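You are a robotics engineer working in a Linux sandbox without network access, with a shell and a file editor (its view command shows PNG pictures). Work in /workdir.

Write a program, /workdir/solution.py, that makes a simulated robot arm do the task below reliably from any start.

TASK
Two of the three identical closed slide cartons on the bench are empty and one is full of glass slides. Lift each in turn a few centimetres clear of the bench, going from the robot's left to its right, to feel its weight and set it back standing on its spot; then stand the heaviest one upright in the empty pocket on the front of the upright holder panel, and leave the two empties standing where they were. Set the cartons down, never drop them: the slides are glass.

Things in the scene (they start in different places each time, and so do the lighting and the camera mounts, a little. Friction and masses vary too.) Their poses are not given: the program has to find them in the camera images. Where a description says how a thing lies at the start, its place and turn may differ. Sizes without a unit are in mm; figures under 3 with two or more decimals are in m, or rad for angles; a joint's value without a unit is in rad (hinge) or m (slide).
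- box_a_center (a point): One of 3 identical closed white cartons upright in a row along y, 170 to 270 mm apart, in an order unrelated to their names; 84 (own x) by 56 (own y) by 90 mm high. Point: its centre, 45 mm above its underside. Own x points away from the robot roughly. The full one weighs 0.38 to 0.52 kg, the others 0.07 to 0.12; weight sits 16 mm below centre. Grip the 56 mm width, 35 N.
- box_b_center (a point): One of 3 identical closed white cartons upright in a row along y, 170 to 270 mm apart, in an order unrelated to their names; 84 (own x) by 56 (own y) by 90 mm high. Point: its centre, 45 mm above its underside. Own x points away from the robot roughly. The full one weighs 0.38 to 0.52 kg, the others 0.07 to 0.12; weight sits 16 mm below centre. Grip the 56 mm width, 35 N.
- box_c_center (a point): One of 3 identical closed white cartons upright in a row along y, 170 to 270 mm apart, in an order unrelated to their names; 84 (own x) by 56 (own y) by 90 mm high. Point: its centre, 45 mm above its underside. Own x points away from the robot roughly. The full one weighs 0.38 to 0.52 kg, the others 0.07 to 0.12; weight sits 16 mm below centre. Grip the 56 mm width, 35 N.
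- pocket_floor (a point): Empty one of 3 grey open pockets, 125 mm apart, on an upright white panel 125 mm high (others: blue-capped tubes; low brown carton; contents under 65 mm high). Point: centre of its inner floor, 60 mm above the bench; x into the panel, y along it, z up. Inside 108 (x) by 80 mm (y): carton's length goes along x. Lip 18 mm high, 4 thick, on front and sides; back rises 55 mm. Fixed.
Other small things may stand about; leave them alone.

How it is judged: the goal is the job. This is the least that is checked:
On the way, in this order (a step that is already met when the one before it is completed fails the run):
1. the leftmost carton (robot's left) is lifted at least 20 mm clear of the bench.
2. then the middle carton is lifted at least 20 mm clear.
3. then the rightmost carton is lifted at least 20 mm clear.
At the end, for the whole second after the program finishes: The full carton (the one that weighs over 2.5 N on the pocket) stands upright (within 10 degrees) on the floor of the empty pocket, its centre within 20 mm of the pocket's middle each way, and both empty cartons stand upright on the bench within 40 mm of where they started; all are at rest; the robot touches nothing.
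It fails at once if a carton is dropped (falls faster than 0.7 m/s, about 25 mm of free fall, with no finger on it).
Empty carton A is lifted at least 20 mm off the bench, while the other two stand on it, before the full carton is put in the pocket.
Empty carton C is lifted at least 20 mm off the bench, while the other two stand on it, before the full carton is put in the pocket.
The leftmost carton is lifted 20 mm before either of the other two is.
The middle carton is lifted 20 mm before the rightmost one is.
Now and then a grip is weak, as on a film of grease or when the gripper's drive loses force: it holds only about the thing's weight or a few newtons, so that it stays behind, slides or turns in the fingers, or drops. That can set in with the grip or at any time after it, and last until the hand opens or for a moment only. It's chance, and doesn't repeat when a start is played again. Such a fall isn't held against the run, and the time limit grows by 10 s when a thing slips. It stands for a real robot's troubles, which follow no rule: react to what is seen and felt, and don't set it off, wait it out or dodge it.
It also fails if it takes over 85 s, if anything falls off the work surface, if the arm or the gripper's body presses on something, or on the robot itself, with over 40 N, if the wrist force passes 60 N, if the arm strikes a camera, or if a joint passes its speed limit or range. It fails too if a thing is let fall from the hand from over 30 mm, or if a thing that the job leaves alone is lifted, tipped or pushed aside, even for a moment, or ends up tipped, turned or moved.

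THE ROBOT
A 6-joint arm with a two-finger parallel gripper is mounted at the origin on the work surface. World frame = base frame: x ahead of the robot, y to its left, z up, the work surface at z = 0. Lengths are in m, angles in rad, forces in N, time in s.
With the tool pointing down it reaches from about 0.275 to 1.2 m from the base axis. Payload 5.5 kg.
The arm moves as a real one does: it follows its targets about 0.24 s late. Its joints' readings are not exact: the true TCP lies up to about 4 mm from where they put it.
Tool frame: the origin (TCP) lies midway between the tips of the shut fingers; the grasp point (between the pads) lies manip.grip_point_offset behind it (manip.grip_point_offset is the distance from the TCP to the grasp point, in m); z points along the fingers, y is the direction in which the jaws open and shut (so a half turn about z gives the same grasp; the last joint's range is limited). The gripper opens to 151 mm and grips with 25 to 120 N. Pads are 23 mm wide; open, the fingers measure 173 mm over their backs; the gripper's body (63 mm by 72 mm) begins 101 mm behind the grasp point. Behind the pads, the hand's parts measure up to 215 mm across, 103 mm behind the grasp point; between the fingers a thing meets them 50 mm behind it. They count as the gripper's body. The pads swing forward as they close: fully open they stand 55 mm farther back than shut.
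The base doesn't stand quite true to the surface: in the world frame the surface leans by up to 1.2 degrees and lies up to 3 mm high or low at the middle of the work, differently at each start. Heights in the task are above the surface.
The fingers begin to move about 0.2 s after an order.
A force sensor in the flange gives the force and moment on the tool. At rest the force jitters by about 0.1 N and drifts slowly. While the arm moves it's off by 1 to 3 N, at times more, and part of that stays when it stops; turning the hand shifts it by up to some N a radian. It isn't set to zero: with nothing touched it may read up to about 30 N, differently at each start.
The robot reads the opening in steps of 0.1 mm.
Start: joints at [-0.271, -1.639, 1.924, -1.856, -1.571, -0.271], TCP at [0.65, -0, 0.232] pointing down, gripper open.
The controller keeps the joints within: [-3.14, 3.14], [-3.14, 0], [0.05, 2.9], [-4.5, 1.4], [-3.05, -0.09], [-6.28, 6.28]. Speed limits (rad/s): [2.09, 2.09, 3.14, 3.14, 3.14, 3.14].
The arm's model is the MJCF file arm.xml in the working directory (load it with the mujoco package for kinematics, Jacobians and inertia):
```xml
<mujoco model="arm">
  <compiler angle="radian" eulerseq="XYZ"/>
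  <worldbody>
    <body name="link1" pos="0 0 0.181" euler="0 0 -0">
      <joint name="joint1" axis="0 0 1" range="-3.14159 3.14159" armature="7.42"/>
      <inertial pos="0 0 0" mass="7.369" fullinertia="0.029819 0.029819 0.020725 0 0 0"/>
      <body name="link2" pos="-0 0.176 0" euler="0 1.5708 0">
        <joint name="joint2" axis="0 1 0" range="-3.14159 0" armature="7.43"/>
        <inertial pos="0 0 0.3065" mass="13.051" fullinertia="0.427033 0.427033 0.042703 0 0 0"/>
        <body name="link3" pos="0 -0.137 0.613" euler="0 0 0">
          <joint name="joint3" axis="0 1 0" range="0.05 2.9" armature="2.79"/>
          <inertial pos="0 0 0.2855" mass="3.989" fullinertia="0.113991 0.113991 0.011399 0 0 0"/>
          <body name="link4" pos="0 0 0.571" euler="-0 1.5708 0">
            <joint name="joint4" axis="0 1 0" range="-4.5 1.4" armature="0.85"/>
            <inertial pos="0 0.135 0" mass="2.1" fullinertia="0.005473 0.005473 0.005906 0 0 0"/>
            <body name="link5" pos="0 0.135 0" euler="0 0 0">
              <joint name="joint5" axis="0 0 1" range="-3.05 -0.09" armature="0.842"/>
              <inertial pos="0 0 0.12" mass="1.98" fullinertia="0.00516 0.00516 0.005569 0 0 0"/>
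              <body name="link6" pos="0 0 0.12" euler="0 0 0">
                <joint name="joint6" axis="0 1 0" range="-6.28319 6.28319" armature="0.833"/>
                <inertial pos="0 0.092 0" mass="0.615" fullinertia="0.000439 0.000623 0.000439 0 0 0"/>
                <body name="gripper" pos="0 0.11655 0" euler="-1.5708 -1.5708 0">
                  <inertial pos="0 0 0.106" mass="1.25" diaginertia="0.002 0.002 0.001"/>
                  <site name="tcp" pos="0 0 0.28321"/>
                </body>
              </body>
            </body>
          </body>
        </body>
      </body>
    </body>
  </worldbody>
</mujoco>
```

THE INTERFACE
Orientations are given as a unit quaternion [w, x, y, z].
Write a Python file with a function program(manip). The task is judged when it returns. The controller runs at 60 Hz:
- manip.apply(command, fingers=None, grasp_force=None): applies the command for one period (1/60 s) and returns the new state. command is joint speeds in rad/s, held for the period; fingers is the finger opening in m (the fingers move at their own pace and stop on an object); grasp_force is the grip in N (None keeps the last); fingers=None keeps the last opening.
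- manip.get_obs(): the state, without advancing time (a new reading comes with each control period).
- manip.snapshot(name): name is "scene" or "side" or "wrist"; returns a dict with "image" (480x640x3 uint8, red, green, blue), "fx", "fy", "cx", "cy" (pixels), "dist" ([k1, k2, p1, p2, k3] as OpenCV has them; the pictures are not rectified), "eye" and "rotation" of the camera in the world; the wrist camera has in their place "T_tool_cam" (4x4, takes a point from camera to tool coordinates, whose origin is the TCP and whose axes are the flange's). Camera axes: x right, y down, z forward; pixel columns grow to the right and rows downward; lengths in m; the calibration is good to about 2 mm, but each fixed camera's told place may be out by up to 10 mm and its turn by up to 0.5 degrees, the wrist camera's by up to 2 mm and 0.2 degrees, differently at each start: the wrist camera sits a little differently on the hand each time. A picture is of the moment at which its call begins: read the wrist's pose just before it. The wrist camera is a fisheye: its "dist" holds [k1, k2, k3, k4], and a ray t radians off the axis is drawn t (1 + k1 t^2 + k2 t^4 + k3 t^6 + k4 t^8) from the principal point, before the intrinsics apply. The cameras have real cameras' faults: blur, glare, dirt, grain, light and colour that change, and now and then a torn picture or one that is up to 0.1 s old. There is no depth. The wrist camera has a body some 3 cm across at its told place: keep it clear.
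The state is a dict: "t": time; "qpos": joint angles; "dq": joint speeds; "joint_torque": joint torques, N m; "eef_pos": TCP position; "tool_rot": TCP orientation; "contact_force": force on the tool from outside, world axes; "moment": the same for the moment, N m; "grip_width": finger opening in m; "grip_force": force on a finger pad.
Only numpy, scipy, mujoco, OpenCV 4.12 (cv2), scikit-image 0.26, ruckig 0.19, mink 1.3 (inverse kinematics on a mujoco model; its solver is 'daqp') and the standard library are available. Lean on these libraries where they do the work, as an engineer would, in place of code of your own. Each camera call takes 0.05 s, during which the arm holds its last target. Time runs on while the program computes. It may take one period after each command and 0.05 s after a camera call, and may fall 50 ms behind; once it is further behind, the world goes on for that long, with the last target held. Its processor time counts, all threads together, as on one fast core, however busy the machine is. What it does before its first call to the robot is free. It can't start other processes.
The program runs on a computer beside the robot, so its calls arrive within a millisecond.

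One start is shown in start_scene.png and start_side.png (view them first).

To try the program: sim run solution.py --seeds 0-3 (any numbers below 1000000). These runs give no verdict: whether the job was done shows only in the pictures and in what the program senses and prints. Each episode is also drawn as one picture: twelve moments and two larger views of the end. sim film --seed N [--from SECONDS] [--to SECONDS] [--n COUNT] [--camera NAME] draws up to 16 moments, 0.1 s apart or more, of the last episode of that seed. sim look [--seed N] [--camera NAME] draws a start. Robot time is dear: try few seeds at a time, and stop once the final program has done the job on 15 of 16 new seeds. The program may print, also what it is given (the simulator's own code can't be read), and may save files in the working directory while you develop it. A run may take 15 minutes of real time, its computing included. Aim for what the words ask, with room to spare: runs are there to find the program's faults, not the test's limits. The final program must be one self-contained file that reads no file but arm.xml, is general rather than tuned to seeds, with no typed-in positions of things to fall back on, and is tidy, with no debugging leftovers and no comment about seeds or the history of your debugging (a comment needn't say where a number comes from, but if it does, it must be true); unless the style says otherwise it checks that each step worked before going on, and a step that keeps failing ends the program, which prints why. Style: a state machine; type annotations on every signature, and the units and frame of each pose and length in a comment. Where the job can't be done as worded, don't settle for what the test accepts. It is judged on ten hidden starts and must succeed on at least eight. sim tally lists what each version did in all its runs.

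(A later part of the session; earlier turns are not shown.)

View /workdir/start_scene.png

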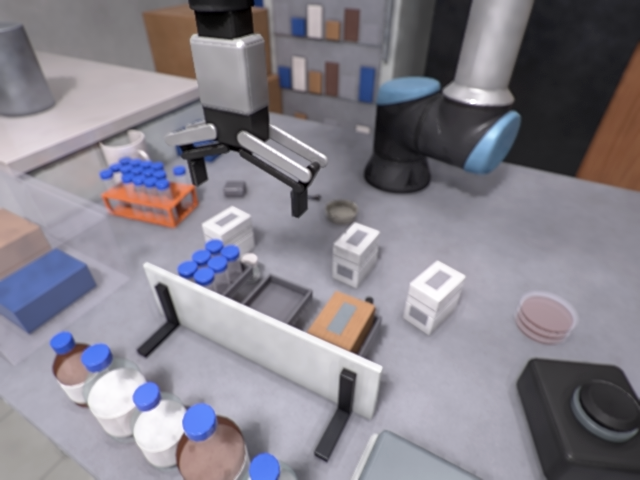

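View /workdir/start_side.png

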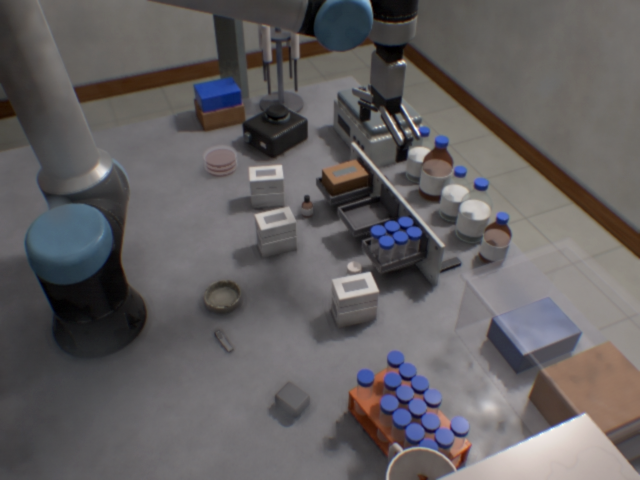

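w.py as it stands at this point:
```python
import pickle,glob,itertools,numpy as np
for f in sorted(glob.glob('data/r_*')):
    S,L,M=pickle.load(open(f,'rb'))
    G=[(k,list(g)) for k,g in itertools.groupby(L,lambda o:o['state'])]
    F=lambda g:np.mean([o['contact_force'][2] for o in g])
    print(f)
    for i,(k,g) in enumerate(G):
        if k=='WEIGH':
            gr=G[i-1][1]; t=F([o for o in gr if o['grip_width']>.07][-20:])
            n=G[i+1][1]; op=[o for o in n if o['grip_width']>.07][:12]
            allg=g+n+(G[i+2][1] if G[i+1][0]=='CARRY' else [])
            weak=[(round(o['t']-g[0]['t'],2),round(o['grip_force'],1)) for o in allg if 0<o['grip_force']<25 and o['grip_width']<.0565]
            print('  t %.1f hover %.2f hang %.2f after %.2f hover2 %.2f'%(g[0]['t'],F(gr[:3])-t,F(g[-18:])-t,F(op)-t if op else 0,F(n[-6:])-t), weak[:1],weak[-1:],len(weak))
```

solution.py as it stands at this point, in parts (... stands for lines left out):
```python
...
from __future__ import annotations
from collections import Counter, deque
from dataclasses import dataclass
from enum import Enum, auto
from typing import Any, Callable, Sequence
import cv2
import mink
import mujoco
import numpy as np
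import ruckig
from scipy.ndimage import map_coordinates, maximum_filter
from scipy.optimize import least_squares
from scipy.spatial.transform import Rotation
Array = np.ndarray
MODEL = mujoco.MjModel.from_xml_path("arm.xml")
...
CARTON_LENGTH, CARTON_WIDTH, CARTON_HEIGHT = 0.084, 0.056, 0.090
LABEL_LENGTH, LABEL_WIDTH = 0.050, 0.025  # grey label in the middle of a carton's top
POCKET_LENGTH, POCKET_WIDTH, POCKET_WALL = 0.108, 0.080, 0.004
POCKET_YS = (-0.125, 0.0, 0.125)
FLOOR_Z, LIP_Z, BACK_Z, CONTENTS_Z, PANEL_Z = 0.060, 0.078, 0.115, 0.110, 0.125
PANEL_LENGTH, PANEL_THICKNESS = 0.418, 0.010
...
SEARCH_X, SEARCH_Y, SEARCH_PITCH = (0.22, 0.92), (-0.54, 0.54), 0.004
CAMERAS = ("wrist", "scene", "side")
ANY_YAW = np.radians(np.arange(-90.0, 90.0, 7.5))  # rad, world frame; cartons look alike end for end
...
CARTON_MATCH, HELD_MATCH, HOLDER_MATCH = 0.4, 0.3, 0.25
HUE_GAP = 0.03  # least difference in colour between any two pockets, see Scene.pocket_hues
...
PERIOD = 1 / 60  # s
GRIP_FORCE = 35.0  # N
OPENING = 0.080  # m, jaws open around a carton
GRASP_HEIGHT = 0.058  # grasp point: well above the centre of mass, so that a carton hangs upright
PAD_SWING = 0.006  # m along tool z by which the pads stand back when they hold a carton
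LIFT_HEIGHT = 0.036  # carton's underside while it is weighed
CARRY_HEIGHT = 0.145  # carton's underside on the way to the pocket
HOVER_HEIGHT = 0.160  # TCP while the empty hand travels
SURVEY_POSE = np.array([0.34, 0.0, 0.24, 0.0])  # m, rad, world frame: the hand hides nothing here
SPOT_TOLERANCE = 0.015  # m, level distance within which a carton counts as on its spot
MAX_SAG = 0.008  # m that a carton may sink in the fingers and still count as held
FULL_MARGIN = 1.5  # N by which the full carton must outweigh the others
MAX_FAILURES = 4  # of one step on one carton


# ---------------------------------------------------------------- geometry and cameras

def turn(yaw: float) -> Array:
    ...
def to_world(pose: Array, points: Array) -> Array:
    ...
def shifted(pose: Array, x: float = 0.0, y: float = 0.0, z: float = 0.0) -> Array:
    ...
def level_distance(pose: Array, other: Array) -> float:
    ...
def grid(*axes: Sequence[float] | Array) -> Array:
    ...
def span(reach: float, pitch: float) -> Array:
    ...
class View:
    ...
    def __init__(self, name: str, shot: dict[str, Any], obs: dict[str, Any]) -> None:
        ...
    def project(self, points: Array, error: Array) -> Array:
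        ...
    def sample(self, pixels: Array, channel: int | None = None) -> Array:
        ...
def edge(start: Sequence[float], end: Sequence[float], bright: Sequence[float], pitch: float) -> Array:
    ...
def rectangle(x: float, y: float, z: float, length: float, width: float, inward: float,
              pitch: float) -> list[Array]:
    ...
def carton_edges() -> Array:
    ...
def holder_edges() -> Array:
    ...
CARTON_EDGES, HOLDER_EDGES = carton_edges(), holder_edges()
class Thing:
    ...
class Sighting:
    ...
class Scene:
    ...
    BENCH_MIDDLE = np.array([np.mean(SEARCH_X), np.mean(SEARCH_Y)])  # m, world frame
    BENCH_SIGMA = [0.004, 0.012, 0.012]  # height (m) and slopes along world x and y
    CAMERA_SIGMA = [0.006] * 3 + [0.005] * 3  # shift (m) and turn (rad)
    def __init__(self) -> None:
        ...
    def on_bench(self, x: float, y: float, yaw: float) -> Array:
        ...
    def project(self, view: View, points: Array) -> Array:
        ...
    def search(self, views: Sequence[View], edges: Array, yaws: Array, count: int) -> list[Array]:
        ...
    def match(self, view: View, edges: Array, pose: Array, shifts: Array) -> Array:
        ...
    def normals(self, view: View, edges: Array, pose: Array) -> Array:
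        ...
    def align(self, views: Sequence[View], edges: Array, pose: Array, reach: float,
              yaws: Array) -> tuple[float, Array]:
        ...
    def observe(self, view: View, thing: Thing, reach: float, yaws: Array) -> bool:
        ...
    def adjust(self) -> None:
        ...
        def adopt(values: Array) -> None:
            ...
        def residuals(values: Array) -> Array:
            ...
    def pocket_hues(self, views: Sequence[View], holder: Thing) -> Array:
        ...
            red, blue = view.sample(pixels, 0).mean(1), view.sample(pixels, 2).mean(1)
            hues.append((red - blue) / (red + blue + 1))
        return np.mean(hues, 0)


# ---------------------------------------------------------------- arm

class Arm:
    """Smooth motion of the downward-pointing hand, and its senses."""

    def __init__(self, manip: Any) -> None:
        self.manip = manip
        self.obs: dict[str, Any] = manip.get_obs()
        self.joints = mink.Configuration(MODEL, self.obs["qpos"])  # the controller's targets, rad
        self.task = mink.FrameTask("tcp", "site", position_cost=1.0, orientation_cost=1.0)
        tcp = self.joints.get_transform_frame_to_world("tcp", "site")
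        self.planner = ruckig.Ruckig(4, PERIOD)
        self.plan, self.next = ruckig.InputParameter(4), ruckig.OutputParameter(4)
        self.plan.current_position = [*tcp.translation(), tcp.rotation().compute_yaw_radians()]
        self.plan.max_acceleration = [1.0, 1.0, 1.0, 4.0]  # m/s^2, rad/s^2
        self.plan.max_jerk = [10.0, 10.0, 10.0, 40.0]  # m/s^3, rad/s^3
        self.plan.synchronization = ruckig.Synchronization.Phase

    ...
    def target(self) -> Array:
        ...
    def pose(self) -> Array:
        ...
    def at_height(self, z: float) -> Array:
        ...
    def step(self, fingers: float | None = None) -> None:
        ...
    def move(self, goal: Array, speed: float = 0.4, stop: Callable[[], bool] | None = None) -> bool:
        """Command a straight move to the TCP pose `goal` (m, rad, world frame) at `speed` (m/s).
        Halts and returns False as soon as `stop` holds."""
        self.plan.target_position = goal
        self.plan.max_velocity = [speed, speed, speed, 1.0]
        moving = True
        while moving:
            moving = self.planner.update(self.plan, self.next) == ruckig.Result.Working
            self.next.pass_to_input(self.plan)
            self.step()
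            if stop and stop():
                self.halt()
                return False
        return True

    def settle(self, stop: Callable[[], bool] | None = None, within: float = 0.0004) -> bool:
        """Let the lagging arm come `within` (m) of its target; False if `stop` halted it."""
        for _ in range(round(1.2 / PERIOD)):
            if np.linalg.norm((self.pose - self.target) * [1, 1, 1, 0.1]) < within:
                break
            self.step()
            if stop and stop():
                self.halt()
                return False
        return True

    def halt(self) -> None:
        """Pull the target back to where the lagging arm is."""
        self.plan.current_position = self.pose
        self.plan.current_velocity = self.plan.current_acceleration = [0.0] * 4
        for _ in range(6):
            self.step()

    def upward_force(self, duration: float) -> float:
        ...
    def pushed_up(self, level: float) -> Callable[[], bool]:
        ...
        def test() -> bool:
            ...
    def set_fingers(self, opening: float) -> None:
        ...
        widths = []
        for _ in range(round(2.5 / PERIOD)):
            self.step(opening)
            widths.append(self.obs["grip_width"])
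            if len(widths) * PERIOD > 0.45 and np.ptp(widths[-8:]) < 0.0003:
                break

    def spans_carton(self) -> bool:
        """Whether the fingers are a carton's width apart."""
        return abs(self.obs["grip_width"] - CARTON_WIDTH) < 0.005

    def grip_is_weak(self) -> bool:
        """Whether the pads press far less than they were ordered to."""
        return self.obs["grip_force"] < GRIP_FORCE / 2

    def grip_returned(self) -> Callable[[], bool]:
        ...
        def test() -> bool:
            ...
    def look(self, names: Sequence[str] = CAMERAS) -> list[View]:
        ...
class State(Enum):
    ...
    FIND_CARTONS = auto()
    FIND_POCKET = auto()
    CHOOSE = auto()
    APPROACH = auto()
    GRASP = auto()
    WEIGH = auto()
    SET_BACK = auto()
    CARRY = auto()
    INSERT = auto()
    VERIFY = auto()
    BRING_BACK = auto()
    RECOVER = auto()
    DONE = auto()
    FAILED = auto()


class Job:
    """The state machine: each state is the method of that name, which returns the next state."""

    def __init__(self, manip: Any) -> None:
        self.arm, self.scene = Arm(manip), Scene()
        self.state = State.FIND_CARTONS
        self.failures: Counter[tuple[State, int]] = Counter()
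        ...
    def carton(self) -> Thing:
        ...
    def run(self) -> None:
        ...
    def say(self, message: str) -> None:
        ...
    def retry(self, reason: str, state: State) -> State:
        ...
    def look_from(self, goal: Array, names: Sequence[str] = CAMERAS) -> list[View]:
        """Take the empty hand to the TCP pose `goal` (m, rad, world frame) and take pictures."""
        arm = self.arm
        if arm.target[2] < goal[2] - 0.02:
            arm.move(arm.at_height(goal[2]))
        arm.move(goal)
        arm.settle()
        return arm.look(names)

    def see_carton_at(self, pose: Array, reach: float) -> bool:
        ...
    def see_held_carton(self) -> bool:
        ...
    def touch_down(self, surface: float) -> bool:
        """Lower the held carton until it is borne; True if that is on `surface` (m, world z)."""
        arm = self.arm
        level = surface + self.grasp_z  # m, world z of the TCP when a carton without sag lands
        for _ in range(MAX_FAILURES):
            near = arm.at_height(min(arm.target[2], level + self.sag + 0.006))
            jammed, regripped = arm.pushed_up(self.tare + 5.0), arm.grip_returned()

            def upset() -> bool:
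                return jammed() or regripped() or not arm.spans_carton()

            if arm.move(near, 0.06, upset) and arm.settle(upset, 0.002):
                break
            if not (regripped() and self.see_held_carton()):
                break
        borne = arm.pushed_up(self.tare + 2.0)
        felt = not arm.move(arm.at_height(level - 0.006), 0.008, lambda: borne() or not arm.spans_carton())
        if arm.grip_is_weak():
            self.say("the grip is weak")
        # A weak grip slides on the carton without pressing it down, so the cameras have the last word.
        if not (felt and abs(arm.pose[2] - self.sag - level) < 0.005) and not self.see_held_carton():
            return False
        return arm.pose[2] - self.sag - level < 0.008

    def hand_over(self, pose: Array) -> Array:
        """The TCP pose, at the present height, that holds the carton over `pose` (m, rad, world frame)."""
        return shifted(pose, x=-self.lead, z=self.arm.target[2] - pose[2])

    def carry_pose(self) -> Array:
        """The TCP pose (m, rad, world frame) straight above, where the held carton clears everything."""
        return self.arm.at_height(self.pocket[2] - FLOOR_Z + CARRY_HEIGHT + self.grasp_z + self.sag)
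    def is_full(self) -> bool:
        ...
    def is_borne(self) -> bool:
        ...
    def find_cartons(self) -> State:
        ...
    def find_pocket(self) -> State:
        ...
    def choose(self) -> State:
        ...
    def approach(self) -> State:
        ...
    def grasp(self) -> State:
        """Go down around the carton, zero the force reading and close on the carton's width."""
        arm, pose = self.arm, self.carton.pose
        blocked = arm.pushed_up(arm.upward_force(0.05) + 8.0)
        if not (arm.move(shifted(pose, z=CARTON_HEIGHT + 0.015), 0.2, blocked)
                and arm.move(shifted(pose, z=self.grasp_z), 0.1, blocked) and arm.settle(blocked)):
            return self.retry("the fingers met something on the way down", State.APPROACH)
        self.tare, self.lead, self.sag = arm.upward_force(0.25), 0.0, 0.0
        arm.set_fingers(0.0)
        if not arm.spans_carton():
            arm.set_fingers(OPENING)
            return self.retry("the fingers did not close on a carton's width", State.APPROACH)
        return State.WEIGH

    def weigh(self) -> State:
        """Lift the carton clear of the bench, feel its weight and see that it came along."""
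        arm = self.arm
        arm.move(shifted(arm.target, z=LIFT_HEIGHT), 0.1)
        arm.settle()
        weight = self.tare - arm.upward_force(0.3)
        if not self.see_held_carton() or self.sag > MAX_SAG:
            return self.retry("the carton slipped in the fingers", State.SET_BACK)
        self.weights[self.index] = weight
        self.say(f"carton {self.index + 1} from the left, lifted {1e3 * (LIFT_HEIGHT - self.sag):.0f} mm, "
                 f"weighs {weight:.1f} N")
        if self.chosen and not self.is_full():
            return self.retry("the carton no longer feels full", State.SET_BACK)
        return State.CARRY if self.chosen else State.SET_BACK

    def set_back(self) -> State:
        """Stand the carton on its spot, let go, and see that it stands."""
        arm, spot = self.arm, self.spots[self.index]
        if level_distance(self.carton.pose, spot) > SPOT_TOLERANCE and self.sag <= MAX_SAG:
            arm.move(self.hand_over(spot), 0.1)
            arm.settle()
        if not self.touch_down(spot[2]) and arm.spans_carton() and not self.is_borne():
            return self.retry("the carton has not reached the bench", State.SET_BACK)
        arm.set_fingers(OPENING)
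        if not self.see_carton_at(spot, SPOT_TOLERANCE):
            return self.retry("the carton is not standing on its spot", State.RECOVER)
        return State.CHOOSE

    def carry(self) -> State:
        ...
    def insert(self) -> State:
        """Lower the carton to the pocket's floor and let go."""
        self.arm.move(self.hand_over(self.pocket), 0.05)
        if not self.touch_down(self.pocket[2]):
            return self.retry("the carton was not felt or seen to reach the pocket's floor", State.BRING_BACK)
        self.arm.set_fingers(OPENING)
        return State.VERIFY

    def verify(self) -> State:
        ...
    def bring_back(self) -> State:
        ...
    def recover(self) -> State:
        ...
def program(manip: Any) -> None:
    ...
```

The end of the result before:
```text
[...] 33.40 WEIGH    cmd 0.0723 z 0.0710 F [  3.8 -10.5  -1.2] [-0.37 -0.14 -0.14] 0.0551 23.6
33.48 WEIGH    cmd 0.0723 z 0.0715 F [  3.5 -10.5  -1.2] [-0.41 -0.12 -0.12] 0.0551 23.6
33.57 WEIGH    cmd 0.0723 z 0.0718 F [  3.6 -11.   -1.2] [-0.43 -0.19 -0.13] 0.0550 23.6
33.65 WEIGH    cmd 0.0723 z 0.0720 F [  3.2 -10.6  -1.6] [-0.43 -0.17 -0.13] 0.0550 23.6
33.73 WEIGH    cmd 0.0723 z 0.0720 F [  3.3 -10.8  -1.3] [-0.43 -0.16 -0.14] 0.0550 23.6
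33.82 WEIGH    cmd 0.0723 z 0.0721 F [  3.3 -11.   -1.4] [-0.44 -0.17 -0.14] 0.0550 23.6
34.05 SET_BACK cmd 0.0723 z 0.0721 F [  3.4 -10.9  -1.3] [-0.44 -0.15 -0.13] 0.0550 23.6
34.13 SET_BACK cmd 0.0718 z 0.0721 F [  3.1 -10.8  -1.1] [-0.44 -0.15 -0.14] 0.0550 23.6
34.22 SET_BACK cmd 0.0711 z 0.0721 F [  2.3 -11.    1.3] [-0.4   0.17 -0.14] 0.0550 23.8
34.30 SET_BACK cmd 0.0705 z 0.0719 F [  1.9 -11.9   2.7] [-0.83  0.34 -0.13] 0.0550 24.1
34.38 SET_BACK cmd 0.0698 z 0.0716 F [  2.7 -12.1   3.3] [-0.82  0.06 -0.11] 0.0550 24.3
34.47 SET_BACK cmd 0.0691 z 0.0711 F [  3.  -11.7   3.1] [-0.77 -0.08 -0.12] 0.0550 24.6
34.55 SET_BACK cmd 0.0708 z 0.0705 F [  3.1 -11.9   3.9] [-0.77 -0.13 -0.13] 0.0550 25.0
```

```bash
cd /workdir; python - <<'E'
import re
s=open('solution.py').read()
def rep(a,b):
    global s
    assert s.count(a)==1,a
    s=s.replace(a,b)
rep("FULL_MARGIN = 1.5","FULL_MARGIN = 1.0")
rep('''press far less than they were ordered to."""
        return self.obs["grip_force"] < GRIP_FORCE / 2''','''press clearly less than they were ordered to."""
        return self.obs["grip_force"] < 0.85 * GRIP_FORCE''')
rep('''    def spans_carton''','''    def close_gently(self) -> None:
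        """Close on a carton, meeting it slowly: the pads swing down and would jab it into the bench."""
        for opening in np.arange(OPENING, CARTON_WIDTH - 0.004, -0.06 * PERIOD):
            self.step(opening)
        self.set_fingers(0.0)

    def spans_carton''')
rep("        arm.set_fingers(0.0)\n","        arm.close_gently()\n")
rep('''        arm.settle()
        weight =''','''        arm.settle(within=0.0008)
        weight =''')
rep('''-> bool:
        """Lower the held carton until it is borne; True if that is on `surface` (m, world z)."""''','''-> Landing:
        """Lower the held carton to `surface` (m, world z), or until something else bears it."""''')
a=s.index("        borne = arm.pushed_up(self.tare + 2.0)"); b=s.index("    def hand_over")
s=s[:a]+'''        borne = arm.pushed_up(self.tare + 2.0)

        def gap() -> float:  # m, along world z, from the surface to the carton's underside
            return arm.pose[2] - self.sag - level

        def landed() -> bool:  # a weak grip slides down a standing carton without pressing on it
            return borne() or not arm.spans_carton() or (arm.grip_is_weak() and gap() < -0.003)

        felt = not arm.move(arm.at_height(level - 0.006), 0.008, landed)
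        if arm.grip_is_weak():
            self.say("the grip is weak")
        if (felt and abs(gap()) < 0.005 and arm.spans_carton()) or (self.see_held_carton() and gap() < 0.008):
            return Landing.ON_SURFACE
        return Landing.ELSEWHERE if felt else Landing.HANGING

'''+s[b:]
rep('''class Job:''','''class Landing(Enum):
    """How lowering a carton ended."""
    ON_SURFACE = auto()
    ELSEWHERE = auto()  # borne at another height, or gone from the fingers
    HANGING = auto()


class Job:''')
rep("if not self.touch_down(spot[2]) and arm.spans_carton() and not self.is_borne():","if self.touch_down(spot[2]) is Landing.HANGING:")
rep("if not self.touch_down(self.pocket[2]):","if self.touch_down(self.pocket[2]) is not Landing.ON_SURFACE:")
s=s.replace(re.search(r'    def is_borne\(.*?\n\n',s,re.S).group(0),'')
open('solution.py','w').write(s)
E
cat solution.py devtail.py - > inj_lip.py <<'E'
_ins=Job.insert
def _i(self):
    Job.insert=_ins
    p=self.pocket; self.pocket=shifted(p,x=-0.02); r=_ins(self); self.pocket=p; return r
Job.insert=_i
E
cat solution.py devtail.py - > inj_bench.py <<'E'
_car=Job.carry
def _c(self):
    Job.carry=_car
    self.arm.move(self.arm.target+[-.02,-.03,0,.6],.1); self.arm.settle(); self.touch_down(self.carton.pose[2]); self.arm.set_fingers(OPENING)
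    return State.BRING_BACK
Job.carry=_c
E
cat solution.py devtail.py - > inj_rim.py <<'E'
_ins=Job.insert
def _i(self):
    Job.insert=_ins
    self.arm.move(self.hand_over(shifted(self.pocket,x=-0.022)),.05); self.touch_down(self.pocket[2]+.018); self.arm.set_fingers(OPENING)
    return State.VERIFY
Job.insert=_i
E
sim run inj_lip.py --seeds 2; sim run inj_bench.py --seeds 4; sim run inj_rim.py --seeds 8
```

```text
seed 2: stopped at 82.98 s: the program stopped with an error, or used up its computing time (82.98 s, 1.68 s of it while the program computed)
  peaks (forces smoothed over 0.04 s; joint_speed as a share of its limit): {'wrist_N': 25.44, 'joint_speed': 0.48}
  printed:
    Traceback (most recent call last):
      File "/workdir/inj_lip.py", line 813, in program
        pickle.dump((_SHOTS,_LOG,dict(errors=j.scene.errors,bench=j.scene.bench,pocket=j.pocket,spots=j.spots)),open(f'data/r_{key}.pkl','wb'))
        ~~~~~~~~~~~^^^^^^^^^^^^^^^^^^^^^^^^^^^^^^^^^^^^^^^^^^^^^^^^^^^^^^^^^^^^^^^^^^^^^^^^^^^^^^^^^^^^^^^^^^^^^^^^^^^^^^^^^^^^^^^^^^^^^^^^^^^^
    OSError: [Errno 27] File too large
     11.4 s WEIGH: carton 1 from the left, lifted 36 mm, weighs 1.3 N
     22.1 s WEIGH: the carton slipped in the fingers
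     23.0 s SET_BACK: the grip is weak
     30.3 s WEIGH: carton 2 from the left, lifted 34 mm, weighs 5.0 N
     41.3 s WEIGH: carton 3 from the left, lifted 36 mm, weighs 2.0 N
     52.1 s WEIGH: carton 2 from the left, lifted 34 mm, weighs 4.8 N
     57.7 s INSERT: the carton was not felt or seen to reach the pocket's floor
     72.0 s WEIGH: carton 2 from the left, lifted 36 mm, weighs 4.6 N
     80.5 s VERIFY: the full carton stands 3 mm from the pocket's middle
     82.8 s VERIFY: done, both empty cartons stand on their spots
    log 0.1146_0.9968
seed 2 drawn, picture: /workdir/pics/film_22_2.png
1 run
seed 4: stopped at 44.09 s: the program stopped with an error, or used up its computing time (44.09 s, 1.79 s of it while the program computed)
  peaks (forces smoothed over 0.04 s; joint_speed as a share of its limit): {'wrist_N': 17.68, 'joint_speed': 0.48}
  printed:
    Traceback (most recent call last):
      File "/workdir/inj_bench.py", line 810, in program
        try: j.run()
             ~~~~~^^
      File "/workdir/inj_bench.py", line 529, in run
        self.state = getattr(self, self.state.name.lower())()
                     ~~~~~~~~~~~~~~~~~~~~~~~~~~~~~~~~~~~~~~^^
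      File "/workdir/inj_bench.py", line 817, in _c
        self.arm.move(self.arm.target+[-.02,-.03,0,.6],.1); self.arm.settle(); self.touch_down(self.carton.pose[2]); self.arm.set_fingers(OPENING)
        ~~~~~~~~~~~~~^^^^^^^^^^^^^^^^^^^^^^^^^^^^^^^^^^^^^
      File "/workdir/inj_bench.py", line 388, in move
        moving = self.planner.update(self.plan, self.next) == ruckig.Result.Working
                 ~~~~~~~~~~~~~~~~~~~^^^^^^^^^^^^^^^^^^^^^^
    ruckig.RuckigError: 
    [ruckig] error in step 1, dof: 0 input: 
    inp.synchronization = Synchronization.Phase
    inp.current_position = [0.4403101300094882, -0.005794551445054192, 0.07092197821339483, 0.1667809926515266]
    inp.current_velocity = [1.387778780781444e-17, -1.214306433183765e-17, -1.387778780781446e-17, -5.551115123125775e-17]
    inp.current_acceleration = [0, 0, 0, 0]
    inp.target_position = [0.4203101300094882, -0.03579455144505419, 0.07092197821339483, 0.7667809926515265]
    inp.target_velocity = [0, 0, 0, 0]
    inp.target_acceleration = [0, 0, 0, 0]
    inp.max_velocity = [0.1, 0.1, 0.1, 1]
    inp.max_acceleration = [1, 1, 1, 4]
    inp.max_jerk = [10, 10, 10, 40]
    inp.max_position = [inf, inf, inf, inf]
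    inp.min_position = [-inf, -inf, -inf, -inf]
    
     11.7 s WEIGH: carton 1 from the left, lifted 36 mm, weighs 2.0 N
     22.6 s WEIGH: carton 2 from the left, lifted 36 mm, weighs 4.1 N
     33.1 s WEIGH: carton 3 from the left, lifted 34 mm, weighs 1.1 N
     43.9 s WEIGH: carton 2 from the left, lifted 36 mm, weighs 3.9 N
    log 0.1470_1.0133
seed 4 drawn, picture: /workdir/pics/film_23_4.png
1 run
seed 8: ran (55.05 s, 1.87 s of it while the program computed)
  peaks (forces smoothed over 0.04 s; joint_speed as a share of its limit): {'wrist_N': 14.97, 'joint_speed': 0.4}
  printed:
     11.0 s WEIGH: carton 1 from the left, lifted 34 mm, weighs 1.6 N
     21.8 s WEIGH: carton 2 from the left, lifted 34 mm, weighs 2.2 N
     32.6 s WEIGH: carton 3 from the left, lifted 34 mm, weighs 5.5 N
     42.5 s WEIGH: carton 3 from the left, lifted 34 mm, weighs 4.7 N
     51.2 s VERIFY: the full carton stands 2 mm from the pocket's middle
     53.4 s VERIFY: done, both empty cartons stand on their spots
    log 0.1402_1.0185
seed 8 drawn, picture: /workdir/pics/film_24_8.png
1 run
```

```bash
cd /workdir; python - <<'E'
s=open('solution.py').read()
def rep(a,b):
    global s
    assert s.count(a)==1,a
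    s=s.replace(a,b)
a=s.index("        self.planner = ruckig"); b=s.index("    @property\n    def pose")
s=s[:a]+'''        # The commanded TCP pose (m, rad, world frame).
        self.target = np.append(tcp.translation(), tcp.rotation().compute_yaw_radians())

'''+s[b:]
a=s.index("        self.plan.target_position = goal"); b=s.index("            self.step()\n            if stop and stop()")
s=s[:a]+'''        start = self.target
        length = float(np.linalg.norm((goal - start) * [1, 1, 1, 0.3]))  # m; a radian counts as 0.3 m
        for share in speed_profile(length, speed):
            self.target = start + share * (goal - start)
'''+s[b:]
rep('''        self.plan.current_position = self.pose
        self.plan.current_velocity = self.plan.current_acceleration = [0.0] * 4
''','''        self.target = self.pose
''')
rep('''class Arm:''','''def speed_profile(length: float, speed: float) -> list[float]:
    """The share of a path `length` (m) long that is covered after each period of a jerk-limited
    move from rest to rest at up to `speed` (m/s)."""
    if length < 1e-4:
        return [1.0]
    plan, path = ruckig.InputParameter(1), ruckig.Trajectory(1)
    plan.current_position, plan.target_position = [0.0], [length]
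    plan.max_velocity, plan.max_acceleration, plan.max_jerk = [speed], [1.1], [11.0]  # m/s, m/s^2, m/s^3
    ruckig.Ruckig(1).calculate(plan, path)
    return [path.at_time(t)[0][0] / length for t in np.arange(PERIOD, path.duration, PERIOD)] + [1.0]


class Arm:''')
open('solution.py','w').write(s)
E
python - <<'E'
from solution import *
r=np.random.default_rng(0)
for i in range(60000):
    p=speed_profile(10**r.uniform(-4.2,0) if i%2 else r.uniform(0,.9),r.choice([.1,.2,.3,.4])) if i%3 else speed_profile(10**r.uniform(-4.2,-1),r.choice([.008,.05,.06]))
    assert np.diff([0]+p).min()>-1e-9
print('ok')
E
sed -i "s/pickle.dump((_SHOTS,/pickle.dump((_SHOTS[-12:],/" devtail.py
for n in bench rim; do sed -n '/^_\(car\|ins\)=/,$p' inj_$n.py > tail_$n.py; cat solution.py devtail.py tail_$n.py > inj_$n.py; done
sim film --seed 8 --from 47.5 --to 52 --n 12 --camera side; sim run inj_bench.py --seeds 4
```

```text
ok
picture: /workdir/pics/part_0_8.png
seed 4: ran (80.86 s, 3.08 s of it while the program computed)
  peaks (forces smoothed over 0.04 s; joint_speed as a share of its limit): {'wrist_N': 16.03, 'joint_speed': 0.42}
  printed:
     11.6 s WEIGH: carton 1 from the left, lifted 36 mm, weighs 1.9 N
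     22.6 s WEIGH: carton 2 from the left, lifted 36 mm, weighs 4.2 N
     33.2 s WEIGH: carton 3 from the left, lifted 36 mm, weighs 1.2 N
     35.3 s SET_BACK: the grip is weak
     43.9 s WEIGH: carton 2 from the left, lifted 36 mm, weighs 3.8 N
     49.6 s BRING_BACK: the carton fell from the fingers
     60.1 s WEIGH: the carton slipped in the fingers
     61.0 s SET_BACK: the grip is weak
     68.3 s WEIGH: carton 2 from the left, lifted 36 mm, weighs 4.3 N
     76.8 s VERIFY: the full carton stands 1 mm from the pocket's middle
     79.2 s VERIFY: done, both empty cartons stand on their spots
    log 0.1470_1.0133
seed 4 drawn, picture: /workdir/pics/film_25_4.png
1 run
```

View /workdir/pics/part_0_8.png

```bash
cd /workdir; python w.py | grep -A8 0.1470; sed -n 1,62p solution.py; sed -n '/^# -* arm/,/^# -* state machine/p' solution.py; awk 'length>115' solution.py; grep -n DEV solution.py
```

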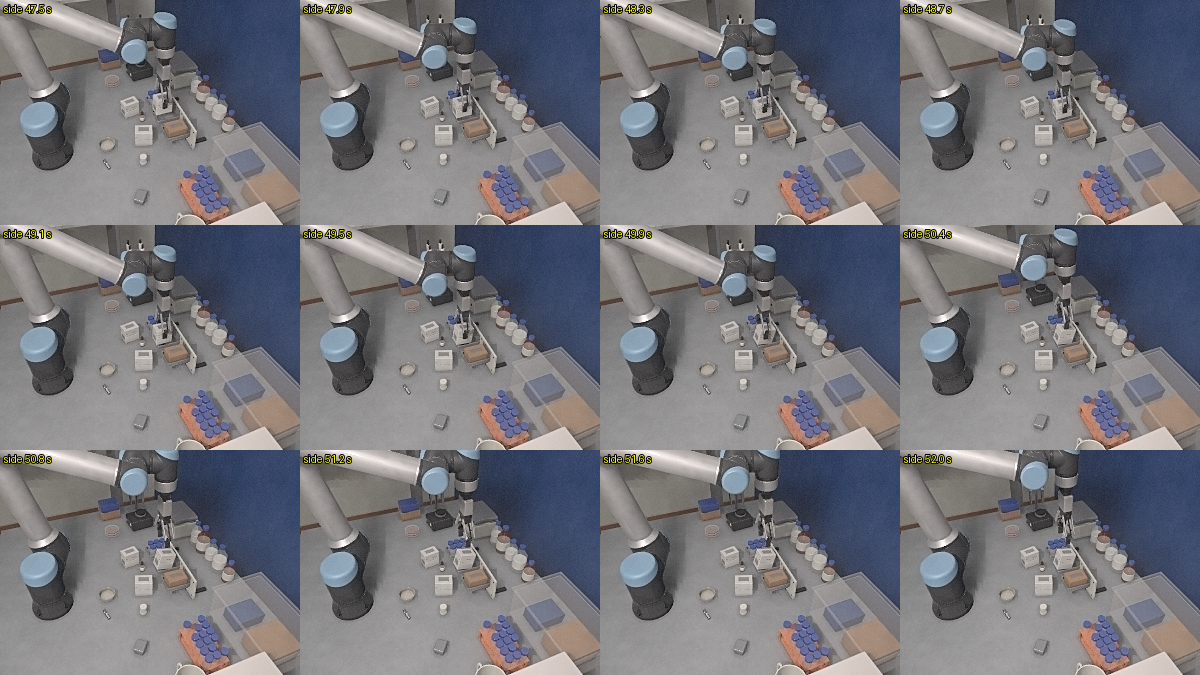

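```text
"""Weigh three slide cartons by hand and stand the full one in the holder's empty pocket.

Units: m, rad, N, s, and px in pictures.  Frames:
  world   the robot's base: x ahead, y left, z up.
  tool    origin at the TCP, z along the fingers, y across the jaws.
  carton  origin at the middle of its underside, x along its length, z up.
  holder  origin on the bench below the middle pocket's centre, x into the panel, z up.
A "pose" is [x, y, z, yaw] in the world frame (m, rad) of an upright thing, or of the TCP
with the tool pointing down.
"""
from __future__ import annotations

from collections import Counter, deque
from dataclasses import dataclass
from enum import Enum, auto
from typing import Any, Callable, Sequence

import cv2
import mink
import mujoco
import numpy as np
import ruckig
from scipy.ndimage import map_coordinates, maximum_filter
from scipy.optimize import least_squares
from scipy.spatial.transform import Rotation

Array = np.ndarray

MODEL = mujoco.MjModel.from_xml_path("arm.xml")

# Sizes of the things, m, in their own frames.
CARTON_LENGTH, CARTON_WIDTH, CARTON_HEIGHT = 0.084, 0.056, 0.090
LABEL_LENGTH, LABEL_WIDTH = 0.050, 0.025  # grey label in the middle of a carton's top
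POCKET_LENGTH, POCKET_WIDTH, POCKET_WALL = 0.108, 0.080, 0.004
POCKET_YS = (-0.125, 0.0, 0.125)
FLOOR_Z, LIP_Z, BACK_Z, CONTENTS_Z, PANEL_Z = 0.060, 0.078, 0.115, 0.110, 0.125
PANEL_LENGTH, PANEL_THICKNESS = 0.418, 0.010

# The part of the bench that is searched, and the search grid's pitch: m, world frame.
SEARCH_X, SEARCH_Y, SEARCH_PITCH = (0.22, 0.92), (-0.54, 0.54), 0.004

CAMERAS = ("wrist", "scene", "side")
ANY_YAW = np.radians(np.arange(-90.0, 90.0, 7.5))  # rad, world frame; cartons look alike end for end
# Least edge-match scores (1 is perfect) that count as seen; the fingers hide part of a held carton.
CARTON_MATCH, HELD_MATCH, HOLDER_MATCH = 0.4, 0.3, 0.25
HUE_GAP = 0.03  # least difference in colour between any two pockets, see Scene.pocket_hues

# Handling.  Heights are in m above the surface that the carton stands on.
PERIOD = 1 / 60  # s
GRIP_FORCE = 35.0  # N
OPENING = 0.080  # m, jaws open around a carton
GRASP_HEIGHT = 0.058  # grasp point: well above the centre of mass, so that a carton hangs upright
PAD_SWING = 0.006  # m along tool z by which the pads stand back when they hold a carton
LIFT_HEIGHT = 0.036  # carton's underside while it is weighed
CARRY_HEIGHT = 0.145  # carton's underside on the way to the pocket
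HOVER_HEIGHT = 0.160  # TCP while the empty hand travels
SURVEY_POSE = np.array([0.34, 0.0, 0.24, 0.0])  # m, rad, world frame: the hand hides nothing here
SPOT_TOLERANCE = 0.015  # m, level distance within which a carton counts as on its spot
MAX_SAG = 0.008  # m that a carton may sink in the fingers and still count as held
FULL_MARGIN = 1.0  # N by which the full carton must outweigh the others
MAX_FAILURES = 4  # of one step on one carton

# ---------------------------------------------------------------- arm

def speed_profile(length: float, speed: float) -> list[float]:
    """The share of a path `length` (m) long that is covered after each period of a jerk-limited
    move from rest to rest at up to `speed` (m/s)."""
    if length < 1e-4:
        return [1.0]
    plan, path = ruckig.InputParameter(1), ruckig.Trajectory(1)
    plan.current_position, plan.target_position = [0.0], [length]
    plan.max_velocity, plan.max_acceleration, plan.max_jerk = [speed], [1.1], [11.0]  # m/s, m/s^2, m/s^3
    ruckig.Ruckig(1).calculate(plan, path)
    return [path.at_time(t)[0][0] / length for t in np.arange(PERIOD, path.duration, PERIOD)] + [1.0]


class Arm:
    """Smooth motion of the downward-pointing hand, and its senses."""

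    def __init__(self, manip: Any) -> None:
        self.manip = manip
        self.obs: dict[str, Any] = manip.get_obs()
        self.joints = mink.Configuration(MODEL, self.obs["qpos"])  # the controller's targets, rad
        self.task = mink.FrameTask("tcp", "site", position_cost=1.0, orientation_cost=1.0)
        tcp = self.joints.get_transform_frame_to_world("tcp", "site")
        # The commanded TCP pose (m, rad, world frame).
        self.target = np.append(tcp.translation(), tcp.rotation().compute_yaw_radians())

    @property
    def pose(self) -> Array:
        """The measured TCP pose (m, rad, world frame)."""
        tool = Rotation.from_quat(self.obs["tool_rot"], scalar_first=True).as_matrix()
        return np.append(self.obs["eef_pos"], np.arctan2(tool[1, 0], tool[0, 0]))

    def at_height(self, z: float) -> Array:
        """`target` with its height replaced by `z` (m, world frame)."""
        return shifted(self.target, z=z - self.target[2])

    def step(self, fingers: float | None = None) -> None:
        """Drive the joints to `target` for one period; `fingers` is a new opening (m)."""
        x, y, z, yaw = self.target
        self.task.set_target(mink.SE3(np.array([0, np.cos(yaw / 2), np.sin(yaw / 2), 0, x, y, z])))
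        speeds = mink.solve_ik(self.joints, [self.task], PERIOD, "daqp", damping=1e-9)
        speeds /= max(1.0, np.abs(speeds).max() / 1.6)  # rad/s, under every joint's limit
        self.joints.integrate_inplace(speeds, PERIOD)
        self.obs = self.manip.apply(speeds, fingers=fingers, grasp_force=GRIP_FORCE)

    def move(self, goal: Array, speed: float = 0.4, stop: Callable[[], bool] | None = None) -> bool:
        """Command a straight move to the TCP pose `goal` (m, rad, world frame) at `speed` (m/s).
        Halts and returns False as soon as `stop` holds."""
        start = self.target
        length = float(np.linalg.norm((goal - start) * [1, 1, 1, 0.3]))  # m; a radian counts as 0.3 m
        for share in speed_profile(length, speed):
            self.target = start + share * (goal - start)
            self.step()
            if stop and stop():
                self.halt()
                return False
        return True

    def settle(self, stop: Callable[[], bool] | None = None, within: float = 0.0004) -> bool:
        """Let the lagging arm come `within` (m) of its target; False if `stop` halted it."""
        for _ in range(round(1.2 / PERIOD)):
            if np.linalg.norm((self.pose - self.target) * [1, 1, 1, 0.1]) < within:
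                break
            self.step()
            if stop and stop():
                self.halt()
                return False
        return True

    def halt(self) -> None:
        """Pull the target back to where the lagging arm is."""
        self.target = self.pose
        for _ in range(6):
            self.step()

    def upward_force(self, duration: float) -> float:
        """Hold still for `duration` (s); the mean force on the tool along world z (N, not zeroed)."""
        readings = []
        for _ in range(round(duration / PERIOD)):
            self.step()
            readings.append(self.obs["contact_force"][2])
        return float(np.mean(readings))

    def pushed_up(self, level: float) -> Callable[[], bool]:
        """A test for the world-z force reading staying above `level` (N) for two periods."""
        recent = deque([-np.inf], maxlen=2)

        def test() -> bool:
            recent.append(self.obs["contact_force"][2])
            return min(recent) > level
        return test

    def set_fingers(self, opening: float) -> None:
        """Order an `opening` (m) and wait until the fingers have stopped."""
        widths = []
        for _ in range(round(2.5 / PERIOD)):
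            self.step(opening)
            widths.append(self.obs["grip_width"])
            if len(widths) * PERIOD > 0.45 and np.ptp(widths[-8:]) < 0.0003:
                break

    def close_gently(self) -> None:
        """Close on a carton, meeting it slowly: the pads swing down and would jab it into the bench."""
        for opening in np.arange(OPENING, CARTON_WIDTH - 0.004, -0.06 * PERIOD):
            self.step(opening)
        self.set_fingers(0.0)

    def spans_carton(self) -> bool:
        """Whether the fingers are a carton's width apart."""
        return abs(self.obs["grip_width"] - CARTON_WIDTH) < 0.005

    def grip_is_weak(self) -> bool:
        """Whether the pads press clearly less than they were ordered to."""
        return self.obs["grip_force"] < 0.85 * GRIP_FORCE

    def grip_returned(self) -> Callable[[], bool]:
        """A test for a grip that was weak being firm again."""
        was_weak = self.grip_is_weak()

        def test() -> bool:
            nonlocal was_weak
            was_weak = was_weak or self.grip_is_weak()
            return was_weak and not self.grip_is_weak()
        return test

    def look(self, names: Sequence[str] = CAMERAS) -> list[View]:
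        """A picture from each of the named cameras."""
        views = []
        for name in names:
            obs = self.manip.get_obs()
            views.append(View(name, self.manip.snapshot(name), obs))
        return views


# ---------------------------------------------------------------- state machine
Traceback (most recent call last):
  File "/workdir/w.py", line 3, in <module>
    S,L,M=pickle.load(open(f,'rb'))
          ~~~~~~~~~~~^^^^^^^^^^^^^^
_pickle.UnpicklingError: pickle data was truncated
```

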